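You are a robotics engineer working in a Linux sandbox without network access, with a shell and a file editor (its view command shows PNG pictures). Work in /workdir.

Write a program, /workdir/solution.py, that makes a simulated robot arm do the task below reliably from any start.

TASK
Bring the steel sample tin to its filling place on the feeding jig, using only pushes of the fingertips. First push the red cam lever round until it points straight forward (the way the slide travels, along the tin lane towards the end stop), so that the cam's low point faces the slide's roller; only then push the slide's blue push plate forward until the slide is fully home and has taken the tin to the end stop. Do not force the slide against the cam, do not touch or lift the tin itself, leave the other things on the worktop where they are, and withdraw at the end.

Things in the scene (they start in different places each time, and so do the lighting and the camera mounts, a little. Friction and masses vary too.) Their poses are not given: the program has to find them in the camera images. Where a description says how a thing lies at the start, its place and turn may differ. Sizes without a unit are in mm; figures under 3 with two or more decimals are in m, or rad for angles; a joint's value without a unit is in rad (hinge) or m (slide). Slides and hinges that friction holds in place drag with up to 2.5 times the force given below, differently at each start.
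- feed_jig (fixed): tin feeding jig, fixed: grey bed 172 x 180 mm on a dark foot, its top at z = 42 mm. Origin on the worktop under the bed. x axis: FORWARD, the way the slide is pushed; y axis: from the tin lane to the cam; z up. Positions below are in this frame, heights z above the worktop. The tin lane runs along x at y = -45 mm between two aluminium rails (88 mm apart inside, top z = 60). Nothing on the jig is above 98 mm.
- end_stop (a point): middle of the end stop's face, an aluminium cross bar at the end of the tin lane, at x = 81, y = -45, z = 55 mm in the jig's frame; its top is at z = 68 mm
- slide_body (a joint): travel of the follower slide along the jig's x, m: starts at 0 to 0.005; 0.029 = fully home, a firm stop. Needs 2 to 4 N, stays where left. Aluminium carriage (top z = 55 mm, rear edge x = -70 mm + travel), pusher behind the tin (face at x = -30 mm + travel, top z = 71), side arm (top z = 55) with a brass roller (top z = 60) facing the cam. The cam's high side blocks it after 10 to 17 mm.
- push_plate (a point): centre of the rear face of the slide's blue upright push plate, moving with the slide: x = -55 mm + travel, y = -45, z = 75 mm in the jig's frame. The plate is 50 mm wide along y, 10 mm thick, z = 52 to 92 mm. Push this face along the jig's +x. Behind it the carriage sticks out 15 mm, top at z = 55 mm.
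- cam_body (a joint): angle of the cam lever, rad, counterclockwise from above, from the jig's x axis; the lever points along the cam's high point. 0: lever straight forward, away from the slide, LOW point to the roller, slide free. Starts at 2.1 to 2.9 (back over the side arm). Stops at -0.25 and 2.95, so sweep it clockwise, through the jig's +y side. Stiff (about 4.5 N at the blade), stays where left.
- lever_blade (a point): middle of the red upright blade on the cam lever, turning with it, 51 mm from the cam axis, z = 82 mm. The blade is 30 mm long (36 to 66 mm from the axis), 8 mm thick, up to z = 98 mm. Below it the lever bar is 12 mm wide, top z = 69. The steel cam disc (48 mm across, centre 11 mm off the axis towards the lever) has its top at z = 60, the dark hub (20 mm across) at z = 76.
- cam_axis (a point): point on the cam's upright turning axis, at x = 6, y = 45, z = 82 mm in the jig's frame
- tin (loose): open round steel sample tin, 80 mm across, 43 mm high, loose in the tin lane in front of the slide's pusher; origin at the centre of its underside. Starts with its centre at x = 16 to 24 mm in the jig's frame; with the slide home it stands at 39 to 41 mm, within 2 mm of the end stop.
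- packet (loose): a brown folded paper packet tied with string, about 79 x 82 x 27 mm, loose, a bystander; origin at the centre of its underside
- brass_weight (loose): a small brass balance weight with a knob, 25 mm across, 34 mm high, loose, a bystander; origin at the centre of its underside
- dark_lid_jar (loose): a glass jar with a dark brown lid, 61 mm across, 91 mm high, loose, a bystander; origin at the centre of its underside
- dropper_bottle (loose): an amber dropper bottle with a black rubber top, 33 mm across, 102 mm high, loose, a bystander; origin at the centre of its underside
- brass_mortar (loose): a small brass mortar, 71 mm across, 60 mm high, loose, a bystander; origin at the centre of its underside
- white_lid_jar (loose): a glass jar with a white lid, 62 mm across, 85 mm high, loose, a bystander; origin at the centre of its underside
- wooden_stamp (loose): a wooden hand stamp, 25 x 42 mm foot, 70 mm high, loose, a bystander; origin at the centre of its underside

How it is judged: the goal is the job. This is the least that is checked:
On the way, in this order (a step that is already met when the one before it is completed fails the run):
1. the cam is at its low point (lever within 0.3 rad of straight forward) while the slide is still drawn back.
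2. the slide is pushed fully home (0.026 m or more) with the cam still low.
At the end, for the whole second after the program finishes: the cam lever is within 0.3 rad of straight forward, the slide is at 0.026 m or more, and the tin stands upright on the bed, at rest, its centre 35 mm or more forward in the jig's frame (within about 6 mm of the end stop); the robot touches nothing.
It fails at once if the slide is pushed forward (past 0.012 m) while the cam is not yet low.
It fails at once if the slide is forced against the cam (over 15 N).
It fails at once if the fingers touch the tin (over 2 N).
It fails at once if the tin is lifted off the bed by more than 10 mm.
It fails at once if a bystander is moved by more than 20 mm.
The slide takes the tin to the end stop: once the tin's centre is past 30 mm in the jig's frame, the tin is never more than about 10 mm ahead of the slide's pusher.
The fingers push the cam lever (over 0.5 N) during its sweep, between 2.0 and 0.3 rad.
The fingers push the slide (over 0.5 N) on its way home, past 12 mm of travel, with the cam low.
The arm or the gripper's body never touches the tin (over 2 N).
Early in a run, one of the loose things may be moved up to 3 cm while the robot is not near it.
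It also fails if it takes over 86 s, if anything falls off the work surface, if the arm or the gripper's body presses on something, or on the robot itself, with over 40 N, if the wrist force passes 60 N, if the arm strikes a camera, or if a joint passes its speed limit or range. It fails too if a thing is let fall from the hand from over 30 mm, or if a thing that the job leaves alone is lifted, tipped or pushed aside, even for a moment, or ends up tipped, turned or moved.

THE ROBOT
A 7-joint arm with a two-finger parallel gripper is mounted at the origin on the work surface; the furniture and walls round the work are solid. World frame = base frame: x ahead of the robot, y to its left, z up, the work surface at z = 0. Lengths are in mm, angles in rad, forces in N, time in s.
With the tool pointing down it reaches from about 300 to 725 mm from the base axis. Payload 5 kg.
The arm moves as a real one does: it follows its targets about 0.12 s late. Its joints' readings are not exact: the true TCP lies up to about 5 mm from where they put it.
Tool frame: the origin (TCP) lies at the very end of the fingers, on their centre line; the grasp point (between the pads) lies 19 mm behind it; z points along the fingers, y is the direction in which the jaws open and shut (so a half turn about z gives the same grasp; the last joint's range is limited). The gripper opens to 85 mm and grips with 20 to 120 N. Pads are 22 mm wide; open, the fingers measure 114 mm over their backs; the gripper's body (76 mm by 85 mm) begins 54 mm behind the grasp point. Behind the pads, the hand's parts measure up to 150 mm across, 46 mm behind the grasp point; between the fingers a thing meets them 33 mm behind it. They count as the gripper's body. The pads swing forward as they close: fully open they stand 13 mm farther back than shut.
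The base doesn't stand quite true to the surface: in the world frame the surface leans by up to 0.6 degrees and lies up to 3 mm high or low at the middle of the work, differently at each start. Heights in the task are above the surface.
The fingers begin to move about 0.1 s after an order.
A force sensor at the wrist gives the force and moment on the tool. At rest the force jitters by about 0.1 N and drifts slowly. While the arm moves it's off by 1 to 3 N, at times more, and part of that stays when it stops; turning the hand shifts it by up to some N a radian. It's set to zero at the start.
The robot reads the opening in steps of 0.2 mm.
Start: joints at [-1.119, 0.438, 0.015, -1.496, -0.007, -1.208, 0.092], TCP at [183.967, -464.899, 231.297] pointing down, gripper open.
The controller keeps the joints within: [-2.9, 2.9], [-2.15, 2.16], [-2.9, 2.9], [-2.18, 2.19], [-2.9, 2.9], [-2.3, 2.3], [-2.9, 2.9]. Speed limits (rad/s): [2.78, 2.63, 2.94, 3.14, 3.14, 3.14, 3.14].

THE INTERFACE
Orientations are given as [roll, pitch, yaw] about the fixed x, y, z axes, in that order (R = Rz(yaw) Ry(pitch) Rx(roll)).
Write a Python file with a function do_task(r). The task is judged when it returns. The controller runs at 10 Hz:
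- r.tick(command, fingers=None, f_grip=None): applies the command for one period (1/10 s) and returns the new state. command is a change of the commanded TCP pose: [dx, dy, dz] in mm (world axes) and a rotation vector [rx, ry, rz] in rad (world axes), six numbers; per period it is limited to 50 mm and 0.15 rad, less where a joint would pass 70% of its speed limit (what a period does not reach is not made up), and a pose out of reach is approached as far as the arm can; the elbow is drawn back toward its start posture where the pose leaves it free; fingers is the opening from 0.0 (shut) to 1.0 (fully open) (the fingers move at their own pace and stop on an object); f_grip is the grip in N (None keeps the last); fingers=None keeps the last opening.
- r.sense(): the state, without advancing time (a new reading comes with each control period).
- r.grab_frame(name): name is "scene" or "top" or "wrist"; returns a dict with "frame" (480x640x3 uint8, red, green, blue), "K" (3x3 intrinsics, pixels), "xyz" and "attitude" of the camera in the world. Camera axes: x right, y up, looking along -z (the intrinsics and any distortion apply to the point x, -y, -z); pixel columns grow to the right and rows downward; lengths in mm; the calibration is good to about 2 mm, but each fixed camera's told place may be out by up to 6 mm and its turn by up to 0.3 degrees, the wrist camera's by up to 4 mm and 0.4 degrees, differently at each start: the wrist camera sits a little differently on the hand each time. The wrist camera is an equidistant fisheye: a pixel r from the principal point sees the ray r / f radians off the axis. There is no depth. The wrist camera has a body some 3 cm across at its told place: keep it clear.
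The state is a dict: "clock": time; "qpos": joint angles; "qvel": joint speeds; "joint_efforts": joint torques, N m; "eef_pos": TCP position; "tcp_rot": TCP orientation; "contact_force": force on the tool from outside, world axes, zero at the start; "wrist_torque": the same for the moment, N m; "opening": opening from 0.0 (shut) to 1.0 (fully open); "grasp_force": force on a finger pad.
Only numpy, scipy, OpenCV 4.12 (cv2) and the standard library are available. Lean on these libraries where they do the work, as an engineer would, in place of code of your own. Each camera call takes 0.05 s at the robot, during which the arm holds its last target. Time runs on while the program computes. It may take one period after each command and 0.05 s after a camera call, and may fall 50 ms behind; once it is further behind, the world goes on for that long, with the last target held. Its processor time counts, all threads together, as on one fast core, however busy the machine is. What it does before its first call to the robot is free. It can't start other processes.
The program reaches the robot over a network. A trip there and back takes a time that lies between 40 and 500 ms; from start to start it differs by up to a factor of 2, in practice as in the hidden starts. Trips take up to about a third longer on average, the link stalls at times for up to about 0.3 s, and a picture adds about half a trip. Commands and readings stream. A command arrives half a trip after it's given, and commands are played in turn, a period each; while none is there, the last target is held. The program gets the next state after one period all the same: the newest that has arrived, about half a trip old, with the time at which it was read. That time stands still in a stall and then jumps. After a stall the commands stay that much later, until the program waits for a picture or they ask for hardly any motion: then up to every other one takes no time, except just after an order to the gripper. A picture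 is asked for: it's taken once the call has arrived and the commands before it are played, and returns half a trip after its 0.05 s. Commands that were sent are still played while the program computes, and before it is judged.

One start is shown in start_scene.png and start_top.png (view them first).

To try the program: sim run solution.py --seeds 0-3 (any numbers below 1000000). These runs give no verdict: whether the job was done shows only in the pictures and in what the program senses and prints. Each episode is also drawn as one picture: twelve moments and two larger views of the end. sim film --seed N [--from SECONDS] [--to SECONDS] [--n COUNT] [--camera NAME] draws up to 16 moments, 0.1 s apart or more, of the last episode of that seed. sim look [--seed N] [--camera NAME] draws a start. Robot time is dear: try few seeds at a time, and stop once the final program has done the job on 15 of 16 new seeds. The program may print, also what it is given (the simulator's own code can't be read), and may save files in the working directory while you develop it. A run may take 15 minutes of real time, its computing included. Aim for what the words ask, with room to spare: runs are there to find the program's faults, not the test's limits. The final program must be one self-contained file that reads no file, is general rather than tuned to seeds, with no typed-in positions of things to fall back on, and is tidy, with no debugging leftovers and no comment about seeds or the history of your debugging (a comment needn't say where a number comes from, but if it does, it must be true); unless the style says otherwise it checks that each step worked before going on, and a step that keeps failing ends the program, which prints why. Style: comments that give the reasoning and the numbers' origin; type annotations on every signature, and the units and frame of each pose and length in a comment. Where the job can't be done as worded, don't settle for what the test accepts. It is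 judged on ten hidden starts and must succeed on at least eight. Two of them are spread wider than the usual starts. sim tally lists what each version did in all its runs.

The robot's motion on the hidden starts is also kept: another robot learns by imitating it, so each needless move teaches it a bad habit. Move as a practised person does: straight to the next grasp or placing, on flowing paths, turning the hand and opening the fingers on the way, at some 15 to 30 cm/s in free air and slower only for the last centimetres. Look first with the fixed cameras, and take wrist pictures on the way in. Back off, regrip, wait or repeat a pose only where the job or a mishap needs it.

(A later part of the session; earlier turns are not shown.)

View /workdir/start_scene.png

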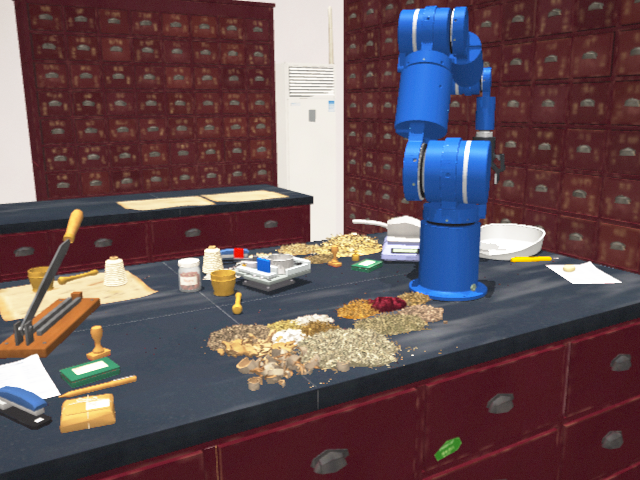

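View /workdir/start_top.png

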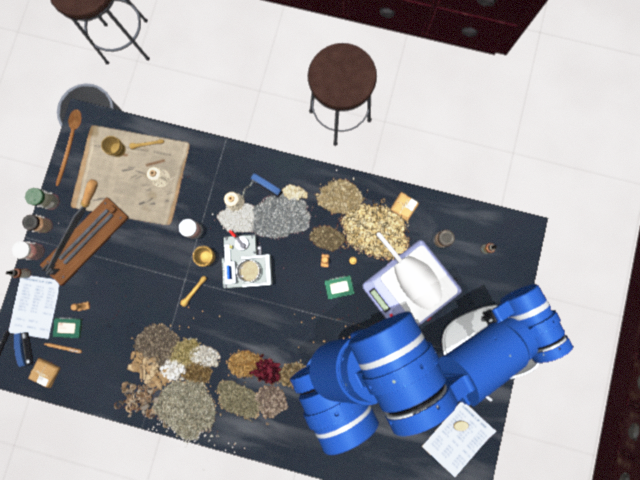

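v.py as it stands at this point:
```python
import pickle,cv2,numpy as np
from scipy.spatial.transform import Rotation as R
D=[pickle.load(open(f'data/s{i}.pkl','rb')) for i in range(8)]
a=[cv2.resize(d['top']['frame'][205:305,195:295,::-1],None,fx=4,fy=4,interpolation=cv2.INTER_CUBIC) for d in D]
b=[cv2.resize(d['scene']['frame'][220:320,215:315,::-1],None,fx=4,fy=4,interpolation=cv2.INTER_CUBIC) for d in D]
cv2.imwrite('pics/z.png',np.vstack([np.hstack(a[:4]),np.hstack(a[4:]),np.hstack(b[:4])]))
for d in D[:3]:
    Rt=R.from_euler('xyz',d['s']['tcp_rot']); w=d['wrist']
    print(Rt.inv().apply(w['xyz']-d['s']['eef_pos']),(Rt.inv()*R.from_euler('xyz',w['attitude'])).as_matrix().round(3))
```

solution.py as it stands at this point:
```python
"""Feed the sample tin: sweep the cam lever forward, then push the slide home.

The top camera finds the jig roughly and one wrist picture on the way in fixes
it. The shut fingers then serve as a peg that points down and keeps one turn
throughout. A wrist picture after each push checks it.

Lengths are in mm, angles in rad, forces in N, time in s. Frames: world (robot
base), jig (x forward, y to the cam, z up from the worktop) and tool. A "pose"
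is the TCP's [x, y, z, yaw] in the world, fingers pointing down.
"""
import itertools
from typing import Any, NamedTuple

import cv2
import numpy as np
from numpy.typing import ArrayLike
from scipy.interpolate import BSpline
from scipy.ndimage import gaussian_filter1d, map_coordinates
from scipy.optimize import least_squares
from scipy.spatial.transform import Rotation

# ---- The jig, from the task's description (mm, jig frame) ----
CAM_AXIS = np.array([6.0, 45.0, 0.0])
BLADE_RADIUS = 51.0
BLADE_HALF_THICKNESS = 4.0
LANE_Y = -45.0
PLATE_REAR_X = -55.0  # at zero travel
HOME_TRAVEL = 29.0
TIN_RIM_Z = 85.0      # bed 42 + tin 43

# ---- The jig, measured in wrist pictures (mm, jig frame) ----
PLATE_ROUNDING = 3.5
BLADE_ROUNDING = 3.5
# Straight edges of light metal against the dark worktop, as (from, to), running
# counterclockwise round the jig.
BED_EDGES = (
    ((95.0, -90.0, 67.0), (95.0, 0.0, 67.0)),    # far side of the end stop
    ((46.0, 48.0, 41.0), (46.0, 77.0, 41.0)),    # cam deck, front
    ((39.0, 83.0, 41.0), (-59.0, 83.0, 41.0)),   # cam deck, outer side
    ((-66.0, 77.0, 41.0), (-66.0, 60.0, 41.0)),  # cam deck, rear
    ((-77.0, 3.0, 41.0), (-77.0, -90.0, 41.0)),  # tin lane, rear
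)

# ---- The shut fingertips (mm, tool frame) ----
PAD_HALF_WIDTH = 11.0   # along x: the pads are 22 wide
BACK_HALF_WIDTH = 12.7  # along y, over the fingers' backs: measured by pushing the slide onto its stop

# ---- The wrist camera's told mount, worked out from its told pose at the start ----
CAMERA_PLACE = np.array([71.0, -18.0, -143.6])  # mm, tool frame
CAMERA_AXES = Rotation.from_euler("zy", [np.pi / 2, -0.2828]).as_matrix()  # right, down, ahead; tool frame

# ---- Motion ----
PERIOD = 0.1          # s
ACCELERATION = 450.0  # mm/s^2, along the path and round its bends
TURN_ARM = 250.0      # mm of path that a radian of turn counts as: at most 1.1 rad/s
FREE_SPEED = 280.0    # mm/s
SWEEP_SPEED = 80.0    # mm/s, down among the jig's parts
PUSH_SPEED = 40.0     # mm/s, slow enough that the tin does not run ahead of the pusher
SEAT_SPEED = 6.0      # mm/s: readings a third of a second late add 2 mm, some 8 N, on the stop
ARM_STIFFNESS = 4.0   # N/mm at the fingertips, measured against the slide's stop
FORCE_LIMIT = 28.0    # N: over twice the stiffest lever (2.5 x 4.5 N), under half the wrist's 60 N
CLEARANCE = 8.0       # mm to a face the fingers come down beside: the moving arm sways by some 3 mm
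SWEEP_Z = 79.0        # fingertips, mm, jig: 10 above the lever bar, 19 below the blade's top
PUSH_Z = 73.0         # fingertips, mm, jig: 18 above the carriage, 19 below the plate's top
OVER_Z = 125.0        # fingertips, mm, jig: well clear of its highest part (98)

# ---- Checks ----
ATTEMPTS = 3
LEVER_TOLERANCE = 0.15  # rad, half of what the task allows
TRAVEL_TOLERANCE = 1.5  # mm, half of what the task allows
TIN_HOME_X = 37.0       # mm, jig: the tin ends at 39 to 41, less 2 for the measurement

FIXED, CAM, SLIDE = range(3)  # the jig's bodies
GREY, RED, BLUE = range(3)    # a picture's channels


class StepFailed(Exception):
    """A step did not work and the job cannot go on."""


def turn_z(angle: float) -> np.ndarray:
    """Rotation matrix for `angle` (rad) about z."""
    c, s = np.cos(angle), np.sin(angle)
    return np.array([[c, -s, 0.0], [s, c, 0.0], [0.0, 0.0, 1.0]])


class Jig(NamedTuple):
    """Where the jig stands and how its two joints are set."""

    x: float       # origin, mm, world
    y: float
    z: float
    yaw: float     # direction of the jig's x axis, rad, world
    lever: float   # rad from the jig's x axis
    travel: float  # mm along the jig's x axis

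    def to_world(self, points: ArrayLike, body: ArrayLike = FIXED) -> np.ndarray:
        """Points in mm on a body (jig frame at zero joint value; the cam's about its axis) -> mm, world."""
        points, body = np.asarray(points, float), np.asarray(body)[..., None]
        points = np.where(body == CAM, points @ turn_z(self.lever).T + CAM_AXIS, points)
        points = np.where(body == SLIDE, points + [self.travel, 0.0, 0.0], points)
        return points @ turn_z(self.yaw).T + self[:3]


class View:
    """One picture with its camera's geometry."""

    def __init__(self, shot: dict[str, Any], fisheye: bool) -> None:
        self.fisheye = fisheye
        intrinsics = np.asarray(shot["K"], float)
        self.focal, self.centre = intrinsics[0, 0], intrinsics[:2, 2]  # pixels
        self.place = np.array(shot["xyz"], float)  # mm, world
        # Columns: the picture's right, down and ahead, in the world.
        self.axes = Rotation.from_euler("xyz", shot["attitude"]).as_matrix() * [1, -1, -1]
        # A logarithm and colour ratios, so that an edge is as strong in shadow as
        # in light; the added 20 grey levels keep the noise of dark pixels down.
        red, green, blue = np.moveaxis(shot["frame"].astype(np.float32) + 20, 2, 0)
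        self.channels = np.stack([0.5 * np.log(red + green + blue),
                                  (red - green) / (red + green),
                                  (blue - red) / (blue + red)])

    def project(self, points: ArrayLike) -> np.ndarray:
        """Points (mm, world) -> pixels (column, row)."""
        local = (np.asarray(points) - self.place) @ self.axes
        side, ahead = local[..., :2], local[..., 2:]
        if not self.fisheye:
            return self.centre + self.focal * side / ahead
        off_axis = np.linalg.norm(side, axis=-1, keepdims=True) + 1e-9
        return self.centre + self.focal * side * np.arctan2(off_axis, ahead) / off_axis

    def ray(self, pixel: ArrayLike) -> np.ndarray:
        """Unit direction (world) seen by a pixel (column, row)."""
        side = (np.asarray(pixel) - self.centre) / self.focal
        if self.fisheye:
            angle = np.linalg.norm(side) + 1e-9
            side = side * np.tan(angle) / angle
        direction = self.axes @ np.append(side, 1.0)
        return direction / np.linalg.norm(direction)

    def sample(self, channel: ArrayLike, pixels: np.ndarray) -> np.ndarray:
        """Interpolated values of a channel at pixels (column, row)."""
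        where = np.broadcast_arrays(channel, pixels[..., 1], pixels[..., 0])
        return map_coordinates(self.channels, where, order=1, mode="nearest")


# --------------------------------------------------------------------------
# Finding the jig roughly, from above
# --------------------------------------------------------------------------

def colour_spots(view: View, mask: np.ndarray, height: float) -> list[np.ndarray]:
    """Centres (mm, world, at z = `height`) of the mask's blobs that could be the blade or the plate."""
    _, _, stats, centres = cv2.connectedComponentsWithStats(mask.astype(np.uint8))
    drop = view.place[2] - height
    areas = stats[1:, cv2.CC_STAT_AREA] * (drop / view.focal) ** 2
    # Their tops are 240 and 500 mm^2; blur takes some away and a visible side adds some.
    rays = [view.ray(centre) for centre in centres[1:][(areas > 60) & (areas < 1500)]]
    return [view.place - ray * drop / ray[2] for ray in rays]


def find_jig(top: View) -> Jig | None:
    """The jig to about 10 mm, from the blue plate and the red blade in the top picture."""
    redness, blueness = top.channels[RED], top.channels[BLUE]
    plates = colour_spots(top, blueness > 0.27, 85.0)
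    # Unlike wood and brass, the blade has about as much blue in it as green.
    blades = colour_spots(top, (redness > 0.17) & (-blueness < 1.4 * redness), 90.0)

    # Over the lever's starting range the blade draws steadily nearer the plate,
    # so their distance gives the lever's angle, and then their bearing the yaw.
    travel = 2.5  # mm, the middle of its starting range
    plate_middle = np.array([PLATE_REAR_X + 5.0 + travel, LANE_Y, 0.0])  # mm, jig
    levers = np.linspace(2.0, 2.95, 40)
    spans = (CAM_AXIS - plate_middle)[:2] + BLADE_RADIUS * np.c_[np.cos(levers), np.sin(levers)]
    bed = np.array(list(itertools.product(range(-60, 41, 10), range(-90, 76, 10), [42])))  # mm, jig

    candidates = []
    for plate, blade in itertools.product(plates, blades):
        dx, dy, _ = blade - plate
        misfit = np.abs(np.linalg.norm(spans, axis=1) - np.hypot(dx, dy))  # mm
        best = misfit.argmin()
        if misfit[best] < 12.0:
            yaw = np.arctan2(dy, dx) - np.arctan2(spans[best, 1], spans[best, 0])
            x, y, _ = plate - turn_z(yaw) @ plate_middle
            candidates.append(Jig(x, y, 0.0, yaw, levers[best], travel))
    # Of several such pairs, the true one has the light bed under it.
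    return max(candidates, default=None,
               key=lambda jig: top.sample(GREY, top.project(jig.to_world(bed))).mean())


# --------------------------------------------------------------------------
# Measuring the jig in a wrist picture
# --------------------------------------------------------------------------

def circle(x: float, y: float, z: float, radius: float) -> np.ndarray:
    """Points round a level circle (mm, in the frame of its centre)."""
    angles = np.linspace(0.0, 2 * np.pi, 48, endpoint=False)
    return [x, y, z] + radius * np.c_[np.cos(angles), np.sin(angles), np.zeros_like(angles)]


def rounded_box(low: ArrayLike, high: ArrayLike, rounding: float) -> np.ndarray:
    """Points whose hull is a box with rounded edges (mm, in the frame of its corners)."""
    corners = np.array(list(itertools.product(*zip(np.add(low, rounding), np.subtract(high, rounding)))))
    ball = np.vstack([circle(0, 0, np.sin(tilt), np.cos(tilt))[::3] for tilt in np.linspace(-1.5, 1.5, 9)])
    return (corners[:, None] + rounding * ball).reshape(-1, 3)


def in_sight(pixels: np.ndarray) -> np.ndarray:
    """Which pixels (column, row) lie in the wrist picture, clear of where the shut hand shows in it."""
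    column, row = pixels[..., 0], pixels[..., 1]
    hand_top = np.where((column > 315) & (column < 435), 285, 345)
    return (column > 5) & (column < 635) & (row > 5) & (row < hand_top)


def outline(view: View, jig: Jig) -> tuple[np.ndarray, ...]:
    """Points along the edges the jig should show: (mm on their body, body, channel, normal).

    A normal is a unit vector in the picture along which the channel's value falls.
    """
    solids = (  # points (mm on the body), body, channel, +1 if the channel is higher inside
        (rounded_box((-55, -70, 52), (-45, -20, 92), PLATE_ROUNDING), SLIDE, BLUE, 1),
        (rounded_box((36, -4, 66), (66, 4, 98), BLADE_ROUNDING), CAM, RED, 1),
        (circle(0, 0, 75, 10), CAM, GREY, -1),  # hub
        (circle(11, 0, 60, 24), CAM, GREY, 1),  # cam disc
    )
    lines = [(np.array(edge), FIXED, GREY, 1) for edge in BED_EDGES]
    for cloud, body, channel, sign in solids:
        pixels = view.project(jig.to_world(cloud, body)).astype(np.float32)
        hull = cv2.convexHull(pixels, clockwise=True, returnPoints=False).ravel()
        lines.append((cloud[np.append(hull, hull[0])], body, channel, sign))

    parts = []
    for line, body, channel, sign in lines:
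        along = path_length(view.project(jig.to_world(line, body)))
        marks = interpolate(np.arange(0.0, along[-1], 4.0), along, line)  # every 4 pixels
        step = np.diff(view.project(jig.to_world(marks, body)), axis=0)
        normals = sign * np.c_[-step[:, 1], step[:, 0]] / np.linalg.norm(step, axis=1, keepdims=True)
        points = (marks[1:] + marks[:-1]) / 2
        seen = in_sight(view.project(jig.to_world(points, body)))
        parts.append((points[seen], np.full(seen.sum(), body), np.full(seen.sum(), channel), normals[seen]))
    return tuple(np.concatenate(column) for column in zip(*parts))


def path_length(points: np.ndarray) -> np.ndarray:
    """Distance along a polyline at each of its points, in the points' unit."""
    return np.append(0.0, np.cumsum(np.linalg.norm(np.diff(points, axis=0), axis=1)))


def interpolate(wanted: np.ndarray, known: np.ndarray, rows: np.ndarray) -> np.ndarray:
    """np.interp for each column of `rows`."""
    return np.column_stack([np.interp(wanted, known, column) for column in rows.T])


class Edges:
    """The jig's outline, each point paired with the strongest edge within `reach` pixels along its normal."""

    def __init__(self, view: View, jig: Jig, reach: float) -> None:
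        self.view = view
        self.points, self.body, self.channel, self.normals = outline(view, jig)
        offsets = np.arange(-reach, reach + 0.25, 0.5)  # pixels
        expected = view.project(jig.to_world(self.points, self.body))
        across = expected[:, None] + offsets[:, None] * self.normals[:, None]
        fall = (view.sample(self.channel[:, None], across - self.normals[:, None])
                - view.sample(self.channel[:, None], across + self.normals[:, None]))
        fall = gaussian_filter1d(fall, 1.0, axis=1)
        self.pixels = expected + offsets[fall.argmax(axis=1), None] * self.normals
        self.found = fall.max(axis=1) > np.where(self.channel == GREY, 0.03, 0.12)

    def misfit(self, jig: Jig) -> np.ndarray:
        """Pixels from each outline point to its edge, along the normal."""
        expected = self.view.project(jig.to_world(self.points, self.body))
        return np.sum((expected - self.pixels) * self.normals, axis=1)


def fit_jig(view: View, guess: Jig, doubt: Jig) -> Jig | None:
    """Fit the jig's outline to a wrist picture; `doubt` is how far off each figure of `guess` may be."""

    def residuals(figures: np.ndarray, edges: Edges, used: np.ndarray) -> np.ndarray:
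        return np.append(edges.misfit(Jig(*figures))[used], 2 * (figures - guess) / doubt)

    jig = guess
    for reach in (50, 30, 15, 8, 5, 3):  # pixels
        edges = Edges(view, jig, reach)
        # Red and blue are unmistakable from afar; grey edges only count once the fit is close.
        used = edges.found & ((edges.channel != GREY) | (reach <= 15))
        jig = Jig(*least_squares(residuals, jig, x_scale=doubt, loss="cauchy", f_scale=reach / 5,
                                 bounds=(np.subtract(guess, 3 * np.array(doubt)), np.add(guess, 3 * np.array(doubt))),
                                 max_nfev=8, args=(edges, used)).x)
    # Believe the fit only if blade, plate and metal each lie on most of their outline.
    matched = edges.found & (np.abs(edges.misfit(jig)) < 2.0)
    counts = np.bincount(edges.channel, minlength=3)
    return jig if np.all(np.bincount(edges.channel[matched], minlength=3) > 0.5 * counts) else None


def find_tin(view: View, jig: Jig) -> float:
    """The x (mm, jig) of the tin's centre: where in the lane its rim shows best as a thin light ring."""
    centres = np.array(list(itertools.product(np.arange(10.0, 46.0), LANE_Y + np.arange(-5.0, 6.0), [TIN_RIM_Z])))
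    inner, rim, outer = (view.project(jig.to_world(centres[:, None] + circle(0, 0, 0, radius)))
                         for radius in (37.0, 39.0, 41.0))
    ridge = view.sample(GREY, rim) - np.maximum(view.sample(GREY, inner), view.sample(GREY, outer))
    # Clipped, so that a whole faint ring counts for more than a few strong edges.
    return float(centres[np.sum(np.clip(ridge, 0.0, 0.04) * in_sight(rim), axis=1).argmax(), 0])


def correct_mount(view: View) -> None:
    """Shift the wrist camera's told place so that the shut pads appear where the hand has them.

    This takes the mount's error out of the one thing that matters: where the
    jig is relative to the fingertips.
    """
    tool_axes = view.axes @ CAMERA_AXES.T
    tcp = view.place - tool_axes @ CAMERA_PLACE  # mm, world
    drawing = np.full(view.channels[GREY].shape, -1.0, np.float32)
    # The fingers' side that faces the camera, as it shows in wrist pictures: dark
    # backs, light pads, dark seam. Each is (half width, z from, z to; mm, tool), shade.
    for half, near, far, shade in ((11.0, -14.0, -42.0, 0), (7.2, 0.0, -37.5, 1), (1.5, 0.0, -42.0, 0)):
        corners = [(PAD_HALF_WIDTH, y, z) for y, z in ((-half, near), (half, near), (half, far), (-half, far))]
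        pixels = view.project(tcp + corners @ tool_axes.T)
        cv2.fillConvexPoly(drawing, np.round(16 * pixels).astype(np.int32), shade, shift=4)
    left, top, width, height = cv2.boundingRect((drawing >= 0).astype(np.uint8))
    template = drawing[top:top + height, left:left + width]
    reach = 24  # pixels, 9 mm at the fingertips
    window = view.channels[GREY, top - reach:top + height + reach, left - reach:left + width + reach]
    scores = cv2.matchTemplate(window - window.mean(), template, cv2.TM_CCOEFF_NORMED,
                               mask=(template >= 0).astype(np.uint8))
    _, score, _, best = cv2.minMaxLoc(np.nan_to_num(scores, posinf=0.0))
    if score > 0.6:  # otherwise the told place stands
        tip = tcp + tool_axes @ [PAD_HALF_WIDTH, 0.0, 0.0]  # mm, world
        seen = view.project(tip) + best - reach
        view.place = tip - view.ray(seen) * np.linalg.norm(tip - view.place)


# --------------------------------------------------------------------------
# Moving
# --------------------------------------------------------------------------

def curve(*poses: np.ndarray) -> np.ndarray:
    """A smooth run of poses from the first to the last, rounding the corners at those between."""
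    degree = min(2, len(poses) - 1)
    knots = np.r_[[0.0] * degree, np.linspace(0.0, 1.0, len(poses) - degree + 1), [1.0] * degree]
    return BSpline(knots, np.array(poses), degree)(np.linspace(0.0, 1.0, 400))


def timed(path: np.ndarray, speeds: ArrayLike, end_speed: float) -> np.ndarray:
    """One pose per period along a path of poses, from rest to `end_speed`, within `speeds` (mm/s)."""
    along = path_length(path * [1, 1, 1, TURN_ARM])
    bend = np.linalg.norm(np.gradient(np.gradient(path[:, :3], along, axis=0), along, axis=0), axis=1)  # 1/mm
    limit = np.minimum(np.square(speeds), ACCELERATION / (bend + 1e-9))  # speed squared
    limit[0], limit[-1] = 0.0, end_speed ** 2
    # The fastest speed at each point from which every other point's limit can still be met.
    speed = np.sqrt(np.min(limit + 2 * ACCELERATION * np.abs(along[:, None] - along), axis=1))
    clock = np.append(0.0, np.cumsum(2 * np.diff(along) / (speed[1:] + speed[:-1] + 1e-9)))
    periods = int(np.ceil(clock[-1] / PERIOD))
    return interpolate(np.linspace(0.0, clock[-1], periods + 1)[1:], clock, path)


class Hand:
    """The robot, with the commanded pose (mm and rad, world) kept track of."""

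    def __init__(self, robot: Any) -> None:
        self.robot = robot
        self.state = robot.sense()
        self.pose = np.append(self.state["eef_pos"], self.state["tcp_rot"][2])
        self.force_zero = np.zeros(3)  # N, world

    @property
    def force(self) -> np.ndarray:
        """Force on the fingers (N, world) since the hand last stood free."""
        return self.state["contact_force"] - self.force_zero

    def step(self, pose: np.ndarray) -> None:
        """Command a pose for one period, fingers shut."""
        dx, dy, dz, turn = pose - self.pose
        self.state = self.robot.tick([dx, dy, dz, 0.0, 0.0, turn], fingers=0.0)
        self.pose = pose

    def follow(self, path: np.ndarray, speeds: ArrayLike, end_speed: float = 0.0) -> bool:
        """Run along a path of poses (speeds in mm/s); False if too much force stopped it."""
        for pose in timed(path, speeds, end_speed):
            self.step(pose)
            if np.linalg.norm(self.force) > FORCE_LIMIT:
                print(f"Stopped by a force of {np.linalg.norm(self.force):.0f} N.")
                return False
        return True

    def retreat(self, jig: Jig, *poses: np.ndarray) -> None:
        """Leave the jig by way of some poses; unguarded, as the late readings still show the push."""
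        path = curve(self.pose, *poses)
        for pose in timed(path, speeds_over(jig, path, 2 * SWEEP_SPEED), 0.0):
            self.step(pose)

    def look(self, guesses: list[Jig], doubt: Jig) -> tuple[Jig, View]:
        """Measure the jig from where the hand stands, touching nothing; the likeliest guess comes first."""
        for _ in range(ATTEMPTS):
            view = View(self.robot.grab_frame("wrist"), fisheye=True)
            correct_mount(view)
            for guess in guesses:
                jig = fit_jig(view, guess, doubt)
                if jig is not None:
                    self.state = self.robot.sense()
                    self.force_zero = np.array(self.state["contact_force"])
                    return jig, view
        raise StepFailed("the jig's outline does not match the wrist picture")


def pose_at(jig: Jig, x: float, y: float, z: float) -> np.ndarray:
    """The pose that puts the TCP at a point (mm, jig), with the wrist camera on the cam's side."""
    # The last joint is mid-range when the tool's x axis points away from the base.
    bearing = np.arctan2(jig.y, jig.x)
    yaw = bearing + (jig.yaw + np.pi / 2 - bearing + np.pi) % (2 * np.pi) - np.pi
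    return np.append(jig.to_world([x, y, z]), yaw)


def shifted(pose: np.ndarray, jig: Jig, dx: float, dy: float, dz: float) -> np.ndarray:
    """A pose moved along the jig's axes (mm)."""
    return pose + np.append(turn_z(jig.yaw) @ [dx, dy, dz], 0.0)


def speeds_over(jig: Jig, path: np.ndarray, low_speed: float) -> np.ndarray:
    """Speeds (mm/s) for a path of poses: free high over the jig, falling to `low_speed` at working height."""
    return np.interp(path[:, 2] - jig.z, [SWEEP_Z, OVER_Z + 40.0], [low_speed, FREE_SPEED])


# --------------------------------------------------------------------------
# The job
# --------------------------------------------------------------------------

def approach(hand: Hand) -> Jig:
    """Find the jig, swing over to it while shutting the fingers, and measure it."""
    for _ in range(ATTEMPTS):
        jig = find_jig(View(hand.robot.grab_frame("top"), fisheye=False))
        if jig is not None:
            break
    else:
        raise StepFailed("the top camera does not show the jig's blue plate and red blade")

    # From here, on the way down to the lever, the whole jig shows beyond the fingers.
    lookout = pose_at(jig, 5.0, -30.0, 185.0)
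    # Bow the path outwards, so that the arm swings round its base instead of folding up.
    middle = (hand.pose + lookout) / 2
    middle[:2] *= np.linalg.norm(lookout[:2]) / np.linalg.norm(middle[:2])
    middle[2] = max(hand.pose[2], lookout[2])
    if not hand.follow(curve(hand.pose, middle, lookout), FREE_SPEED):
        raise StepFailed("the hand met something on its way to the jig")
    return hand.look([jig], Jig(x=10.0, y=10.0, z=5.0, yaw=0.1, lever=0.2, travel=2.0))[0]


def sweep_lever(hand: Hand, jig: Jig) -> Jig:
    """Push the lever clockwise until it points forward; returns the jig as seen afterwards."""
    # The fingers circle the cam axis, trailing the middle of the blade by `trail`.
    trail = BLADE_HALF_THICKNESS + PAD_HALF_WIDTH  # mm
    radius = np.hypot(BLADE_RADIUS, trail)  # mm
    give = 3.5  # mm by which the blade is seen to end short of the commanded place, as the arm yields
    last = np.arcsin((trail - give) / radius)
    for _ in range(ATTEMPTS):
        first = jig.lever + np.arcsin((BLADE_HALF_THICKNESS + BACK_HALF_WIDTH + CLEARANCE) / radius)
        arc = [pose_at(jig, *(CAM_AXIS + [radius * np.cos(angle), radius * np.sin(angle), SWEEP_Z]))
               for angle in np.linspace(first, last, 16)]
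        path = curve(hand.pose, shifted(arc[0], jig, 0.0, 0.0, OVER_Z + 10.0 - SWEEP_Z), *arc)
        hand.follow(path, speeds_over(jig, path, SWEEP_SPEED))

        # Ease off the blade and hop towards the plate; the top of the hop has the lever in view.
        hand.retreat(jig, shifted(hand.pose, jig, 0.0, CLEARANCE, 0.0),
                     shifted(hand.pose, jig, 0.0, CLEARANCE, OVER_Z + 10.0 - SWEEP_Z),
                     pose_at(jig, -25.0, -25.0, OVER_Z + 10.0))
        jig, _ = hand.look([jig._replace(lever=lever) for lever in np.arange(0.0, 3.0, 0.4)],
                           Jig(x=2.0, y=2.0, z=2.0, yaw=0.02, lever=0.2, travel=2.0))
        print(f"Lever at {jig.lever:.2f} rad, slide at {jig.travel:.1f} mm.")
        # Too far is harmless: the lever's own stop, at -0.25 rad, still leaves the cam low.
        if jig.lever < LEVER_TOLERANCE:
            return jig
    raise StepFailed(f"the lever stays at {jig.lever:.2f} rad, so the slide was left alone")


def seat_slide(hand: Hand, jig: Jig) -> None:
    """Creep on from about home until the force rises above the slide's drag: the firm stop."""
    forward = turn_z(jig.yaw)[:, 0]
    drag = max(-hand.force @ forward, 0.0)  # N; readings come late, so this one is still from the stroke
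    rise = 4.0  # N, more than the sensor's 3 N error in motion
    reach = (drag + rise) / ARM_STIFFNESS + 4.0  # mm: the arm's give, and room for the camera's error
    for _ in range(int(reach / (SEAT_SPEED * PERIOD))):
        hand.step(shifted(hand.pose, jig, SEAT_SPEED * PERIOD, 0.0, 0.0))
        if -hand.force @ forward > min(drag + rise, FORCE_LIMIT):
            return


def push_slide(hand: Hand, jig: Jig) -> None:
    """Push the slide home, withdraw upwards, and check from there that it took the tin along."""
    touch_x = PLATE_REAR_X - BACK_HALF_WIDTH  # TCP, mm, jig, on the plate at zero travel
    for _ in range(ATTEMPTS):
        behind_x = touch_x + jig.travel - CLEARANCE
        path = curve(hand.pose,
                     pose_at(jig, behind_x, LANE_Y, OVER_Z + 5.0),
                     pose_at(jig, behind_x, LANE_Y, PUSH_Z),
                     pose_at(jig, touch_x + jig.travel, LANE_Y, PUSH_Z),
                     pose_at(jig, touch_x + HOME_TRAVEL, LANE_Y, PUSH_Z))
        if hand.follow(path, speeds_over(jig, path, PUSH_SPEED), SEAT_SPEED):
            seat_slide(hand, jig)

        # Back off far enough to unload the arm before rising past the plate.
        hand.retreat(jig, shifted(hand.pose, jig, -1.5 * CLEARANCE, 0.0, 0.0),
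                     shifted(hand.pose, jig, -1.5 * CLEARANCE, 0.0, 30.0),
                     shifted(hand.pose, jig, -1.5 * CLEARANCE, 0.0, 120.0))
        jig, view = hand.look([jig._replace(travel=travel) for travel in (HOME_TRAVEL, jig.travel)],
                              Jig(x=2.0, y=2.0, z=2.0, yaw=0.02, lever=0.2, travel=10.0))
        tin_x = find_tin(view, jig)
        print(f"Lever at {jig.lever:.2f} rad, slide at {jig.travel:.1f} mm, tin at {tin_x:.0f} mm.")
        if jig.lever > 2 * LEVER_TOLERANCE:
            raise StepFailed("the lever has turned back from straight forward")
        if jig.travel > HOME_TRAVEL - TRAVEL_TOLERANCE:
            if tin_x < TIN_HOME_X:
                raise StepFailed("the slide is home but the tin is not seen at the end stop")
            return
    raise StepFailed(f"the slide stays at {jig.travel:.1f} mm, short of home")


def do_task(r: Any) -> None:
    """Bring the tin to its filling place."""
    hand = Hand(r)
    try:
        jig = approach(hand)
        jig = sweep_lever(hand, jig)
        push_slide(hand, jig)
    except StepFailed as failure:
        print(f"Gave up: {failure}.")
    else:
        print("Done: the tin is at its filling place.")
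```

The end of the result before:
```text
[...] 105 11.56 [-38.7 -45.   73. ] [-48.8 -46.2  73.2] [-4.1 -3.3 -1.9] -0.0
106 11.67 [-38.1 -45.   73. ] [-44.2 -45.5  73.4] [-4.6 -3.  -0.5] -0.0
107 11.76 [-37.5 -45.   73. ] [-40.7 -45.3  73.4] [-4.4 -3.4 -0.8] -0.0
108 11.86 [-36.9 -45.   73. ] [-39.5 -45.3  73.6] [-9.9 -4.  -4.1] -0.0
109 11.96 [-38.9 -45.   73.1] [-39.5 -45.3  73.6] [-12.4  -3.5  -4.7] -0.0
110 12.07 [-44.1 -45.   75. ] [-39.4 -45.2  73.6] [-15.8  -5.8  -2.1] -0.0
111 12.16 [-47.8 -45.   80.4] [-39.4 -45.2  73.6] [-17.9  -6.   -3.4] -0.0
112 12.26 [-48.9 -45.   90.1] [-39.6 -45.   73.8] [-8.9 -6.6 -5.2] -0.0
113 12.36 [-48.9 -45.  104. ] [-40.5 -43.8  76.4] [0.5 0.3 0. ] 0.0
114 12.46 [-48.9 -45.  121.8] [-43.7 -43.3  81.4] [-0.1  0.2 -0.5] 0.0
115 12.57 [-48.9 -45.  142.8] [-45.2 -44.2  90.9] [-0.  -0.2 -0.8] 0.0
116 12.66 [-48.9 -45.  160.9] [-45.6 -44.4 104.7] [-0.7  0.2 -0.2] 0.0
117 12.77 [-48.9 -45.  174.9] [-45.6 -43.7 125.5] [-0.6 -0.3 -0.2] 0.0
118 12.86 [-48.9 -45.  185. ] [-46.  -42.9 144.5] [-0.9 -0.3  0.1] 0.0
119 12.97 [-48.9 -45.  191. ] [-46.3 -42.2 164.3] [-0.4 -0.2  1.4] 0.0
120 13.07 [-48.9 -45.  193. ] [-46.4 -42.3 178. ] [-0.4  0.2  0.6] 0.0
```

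```bash
cd /workdir; cat > stress.py <<'E'
import pickle,glob
from solution import *
np.set_printoptions(suppress=True,precision=2,linewidth=150)
rg=np.random.default_rng(0)
def light(f):
    im=f['frame']/255.;im=(im**rg.uniform(.8,1.25))*rg.uniform(.65,1.25)*rg.uniform(.93,1.07,3)+rg.uniform(0,.07)
    return dict(f,frame=np.clip(im*255+rg.normal(0,2,im.shape),0,255).astype(np.uint8))
bad=n=0
for i in range(8):
    f=pickle.load(open(f'data/s{i}.pkl','rb'))['top'];v=View(f,False);j=find_jig(v);c=v.project(j.to_world([0,0,70]))
    m=np.zeros((480,640),np.uint8);cv2.fillConvexPoly(m,v.project(j.to_world([[-82,-102,60],[100,-102,60],[100,108,60],[-82,108,60]])).astype(np.int32),1)
    print(i,v.channels[RED][m>0].max().round(2),v.channels[BLUE][m>0].max().round(2))
    for t in range(60):
        a=rg.uniform(-35,35);d=rg.uniform(-32,32,2);M=cv2.getRotationMatrix2D(tuple(c),a,1);M[:,2]+=d
        im=f['frame'].copy();im[m>0]=(45,50,62);w=cv2.warpAffine(f['frame'],M,(640,480),flags=cv2.INTER_CUBIC);mm=cv2.warpAffine(m,M,(640,480))>0;im[mm]=w[mm]
        k=find_jig(View(light(dict(f,frame=im)),False));n+=1
        if k is None or np.linalg.norm(v.project(k.to_world([0,0,70]))-c-d)>3: bad+=1;print(' top bad',i,d,k and np.array(k))
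print('top',bad,n)
for p in sorted(glob.glob('data/r_*.pkl')):
    L,F,J=pickle.load(open(p,'rb'));out=[]
    if len(J)!=3: print(p,'irregular');continue
    for q,(f,j) in enumerate(zip(F[1:],J)):
        j=Jig(*j);v=View(f[2],True);correct_mount(v);e=Edges(v,j,3);mt=e.found&(abs(e.misfit(j))<2)
        fr=np.bincount(e.channel[mt])/np.bincount(e.channel);none=wrong=0
        for t in range(10):
            v=View(light(f[2]),True);correct_mount(v)
            db=[Jig(10,10,5,.1,.2,2),Jig(2,2,2,.02,.2,2),Jig(2,2,2,.02,.2,10)][q]
            k=fit_jig(v,Jig(*(j+rg.uniform(-1.4,1.4,6)*db)),db)
            if k is None: none+=1
            elif np.any(abs(np.subtract(k,j))>[1.5,1.5,3,.02,.04,1.2]) or (q==2 and find_tin(v,k)<37): wrong+=1;print(np.subtract(k,j))
        out.append(f'{fr} {none} {wrong} tin {find_tin(v,j)}')
    print(p,*out,sep=' | ');print('    coarse err',np.subtract(find_jig(View(F[0][2],False)),J[0]))
E
python3 stress.py
```

```text
0 0.56 0.58
1 0.53 0.56
2 0.51 0.53
3 0.52 0.55
4 0.5 0.58
5 0.54 0.58
6 0.46 0.49
7 0.51 0.59
top 0 480
data/r_322433.pkl | [0.91 1.   0.94] 0 0 tin 17.0 | [0.88 0.93 0.85] 0 0 tin 17.0 | [0.89 0.94 1.  ] 0 0 tin 39.0
    coarse err [ -3.25 -10.02   0.93  -0.     0.05  -2.19]
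data/r_329034.pkl | [0.88 1.   0.98] 0 0 tin 21.0 | [0.87 0.9  0.82] 0 0 tin 21.0 | [0.83 0.94 1.  ] 0 0 tin 39.0
    coarse err [ 2.09 -5.    2.52  0.    0.04 -0.29]
data/r_331497.pkl | [0.93 1.   0.86] 0 0 tin 18.0 | [0.88 0.9  0.79] 0 0 tin 17.0 | [0.88 0.97 0.96] 0 0 tin 39.0
    coarse err [ -4.85 -12.58   3.12  -0.     0.02   2.08]
data/r_346024.pkl | [0.92 1.   0.94] 0 0 tin 23.0 | [0.87 0.93 0.8 ] 0 0 tin 23.0 | [0.92 0.91 0.96] 0 0 tin 39.0
    coarse err [ 2.21 -8.22 -2.85  0.02  0.02 -2.2 ]
data/r_356783.pkl | [0.91 1.   1.  ] 0 0 tin 21.0 | [0.83 0.93 0.97] 0 0 tin 21.0 | [0.84 1.   1.  ] 0 0 tin 39.0
    coarse err [-7.74 -5.59  1.79 -0.01  0.03  0.55]
data/r_358326.pkl | [0.92 1.   1.  ] 0 0 tin 19.0 | [0.89 0.93 0.83] 0 0 tin 19.0 | [0.95 0.94 0.96] 0 0 tin 39.0
    coarse err [-7.95  1.93  1.73 -0.01 -0.01  3.12]
```

```bash
cd /workdir; python3 - <<'E'
s=open('solution.py').read()
s=s.replace("""                                 bounds=(np.subtract(guess, 3 * np.array(doubt)), np.add(guess, 3 * np.array(doubt))),
                                 max_nfev=8,""","""                                 bounds=(guess - leeway, guess + leeway), max_nfev=8,""").replace("    jig = guess\n","    jig, leeway = guess, 3 * np.array(doubt)\n")
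s=s.replace("""    return hand.look([jig], Jig(""","""    # Should the top camera be further out than the fit can reach, start the fit from round about too.
    guesses = [jig._replace(x=jig.x + dx, y=jig.y + dy)
               for dx, dy in itertools.product((0.0, -15.0, 15.0), repeat=2)]  # mm, world
    return hand.look(guesses, Jig(""")
s=s.replace("""        hand.follow(path, speeds_over(jig, path, SWEEP_SPEED))
""","""        hand.follow(path, speeds_over(jig, path, SWEEP_SPEED))  # if cut short, the picture will tell
""")
open('solution.py','w').write(s)
t=s.replace("np.linspace(first, last, 16)","np.linspace(first, last+(1.1 if _==0 else 0), 16)").replace("touch_x + HOME_TRAVEL,","touch_x + HOME_TRAVEL-(14 if _==0 else 0),")
open('dev.py','w').write(t)
E
sim run dev.py --seeds 6; sim run solution.py --seeds 100-107
```

```text
seed 6: ran (22.67 s, 0.2 s of it while the program computed)
  peaks (forces smoothed over 0.04 s; joint_speed as a share of its limit): {'wrist_N': 13.81, 'joint_speed': 0.2}
  printed:
    Lever at 1.07 rad, slide at 0.4 mm.
    Lever at 0.03 rad, slide at 0.3 mm.
    Lever at 0.04 rad, slide at 20.1 mm, tin at 30 mm.
    Lever at 0.04 rad, slide at 29.1 mm, tin at 39 mm.
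    Done: the tin is at its filling place.
seed 6 drawn, picture: /workdir/pics/film_18_6.png
1 run
seed 100: ran (15.45 s)
  peaks (forces smoothed over 0.04 s; joint_speed as a share of its limit): {'wrist_N': 19.91, 'joint_speed': 0.2}
  printed:
    Lever at 0.02 rad, slide at 0.2 mm.
    Lever at 0.02 rad, slide at 28.6 mm, tin at 39 mm.
    Done: the tin is at its filling place.
seed 101: ran (15.06 s, 0.06 s of it while the program computed)
  peaks (forces smoothed over 0.04 s; joint_speed as a share of its limit): {'wrist_N': 18.69, 'joint_speed': 0.2}
  printed:
    Lever at 0.07 rad, slide at 0.5 mm.
    Lever at 0.07 rad, slide at 28.7 mm, tin at 39 mm.
    Done: the tin is at its filling place.
seed 102: ran (15.3 s)
  peaks (forces smoothed over 0.04 s; joint_speed as a share of its limit): {'wrist_N': 23.14, 'joint_speed': 0.2}
  printed:
    Lever at 0.01 rad, slide at 1.0 mm.
    Lever at 0.01 rad, slide at 29.1 mm, tin at 39 mm.
    Done: the tin is at its filling place.
seed 103: ran (14.58 s)
  peaks (forces smoothed over 0.04 s; joint_speed as a share of its limit): {'wrist_N': 19.61, 'joint_speed': 0.2}
  printed:
    Lever at 0.02 rad, slide at 1.7 mm.
    Lever at 0.03 rad, slide at 28.8 mm, tin at 39 mm.
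    Done: the tin is at its filling place.
seed 104: ran (14.99 s)
  peaks (forces smoothed over 0.04 s; joint_speed as a share of its limit): {'wrist_N': 19.6, 'joint_speed': 0.2}
  printed:
    Lever at 0.04 rad, slide at 3.7 mm.
    Lever at 0.04 rad, slide at 28.8 mm, tin at 39 mm.
    Done: the tin is at its filling place.
seed 105: ran (15.05 s)
  peaks (forces smoothed over 0.04 s; joint_speed as a share of its limit): {'wrist_N': 19.33, 'joint_speed': 0.19}
  printed:
    Lever at 0.04 rad, slide at 1.1 mm.
    Lever at 0.05 rad, slide at 28.9 mm, tin at 39 mm.
    Done: the tin is at its filling place.
seed 106: ran (13.15 s, 1.33 s of it while the program computed)
  peaks (forces smoothed over 0.04 s; joint_speed as a share of its limit): {'wrist_N': 14.97, 'joint_speed': 0.21}
  printed:
    Gave up: the jig's outline does not match the wrist picture.
seed 107: ran (14.75 s)
  peaks (forces smoothed over 0.04 s; joint_speed as a share of its limit): {'wrist_N': 17.09, 'joint_speed': 0.21}
  printed:
    Lever at 0.02 rad, slide at 1.0 mm.
    Lever at 0.03 rad, slide at 29.0 mm, tin at 39 mm.
    Done: the tin is at its filling place.
seed 100 drawn, picture: /workdir/pics/film_26_100.png
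seed 101 drawn, picture: /workdir/pics/film_26_101.png
seed 102 drawn, picture: /workdir/pics/film_26_102.png
seed 103 drawn, picture: /workdir/pics/film_26_103.png
seed 104 drawn, picture: /workdir/pics/film_26_104.png
seed 105 drawn, picture: /workdir/pics/film_26_105.png
seed 106 drawn, picture: /workdir/pics/film_26_106.png
seed 107 drawn, picture: /workdir/pics/film_26_107.png
8 run
```

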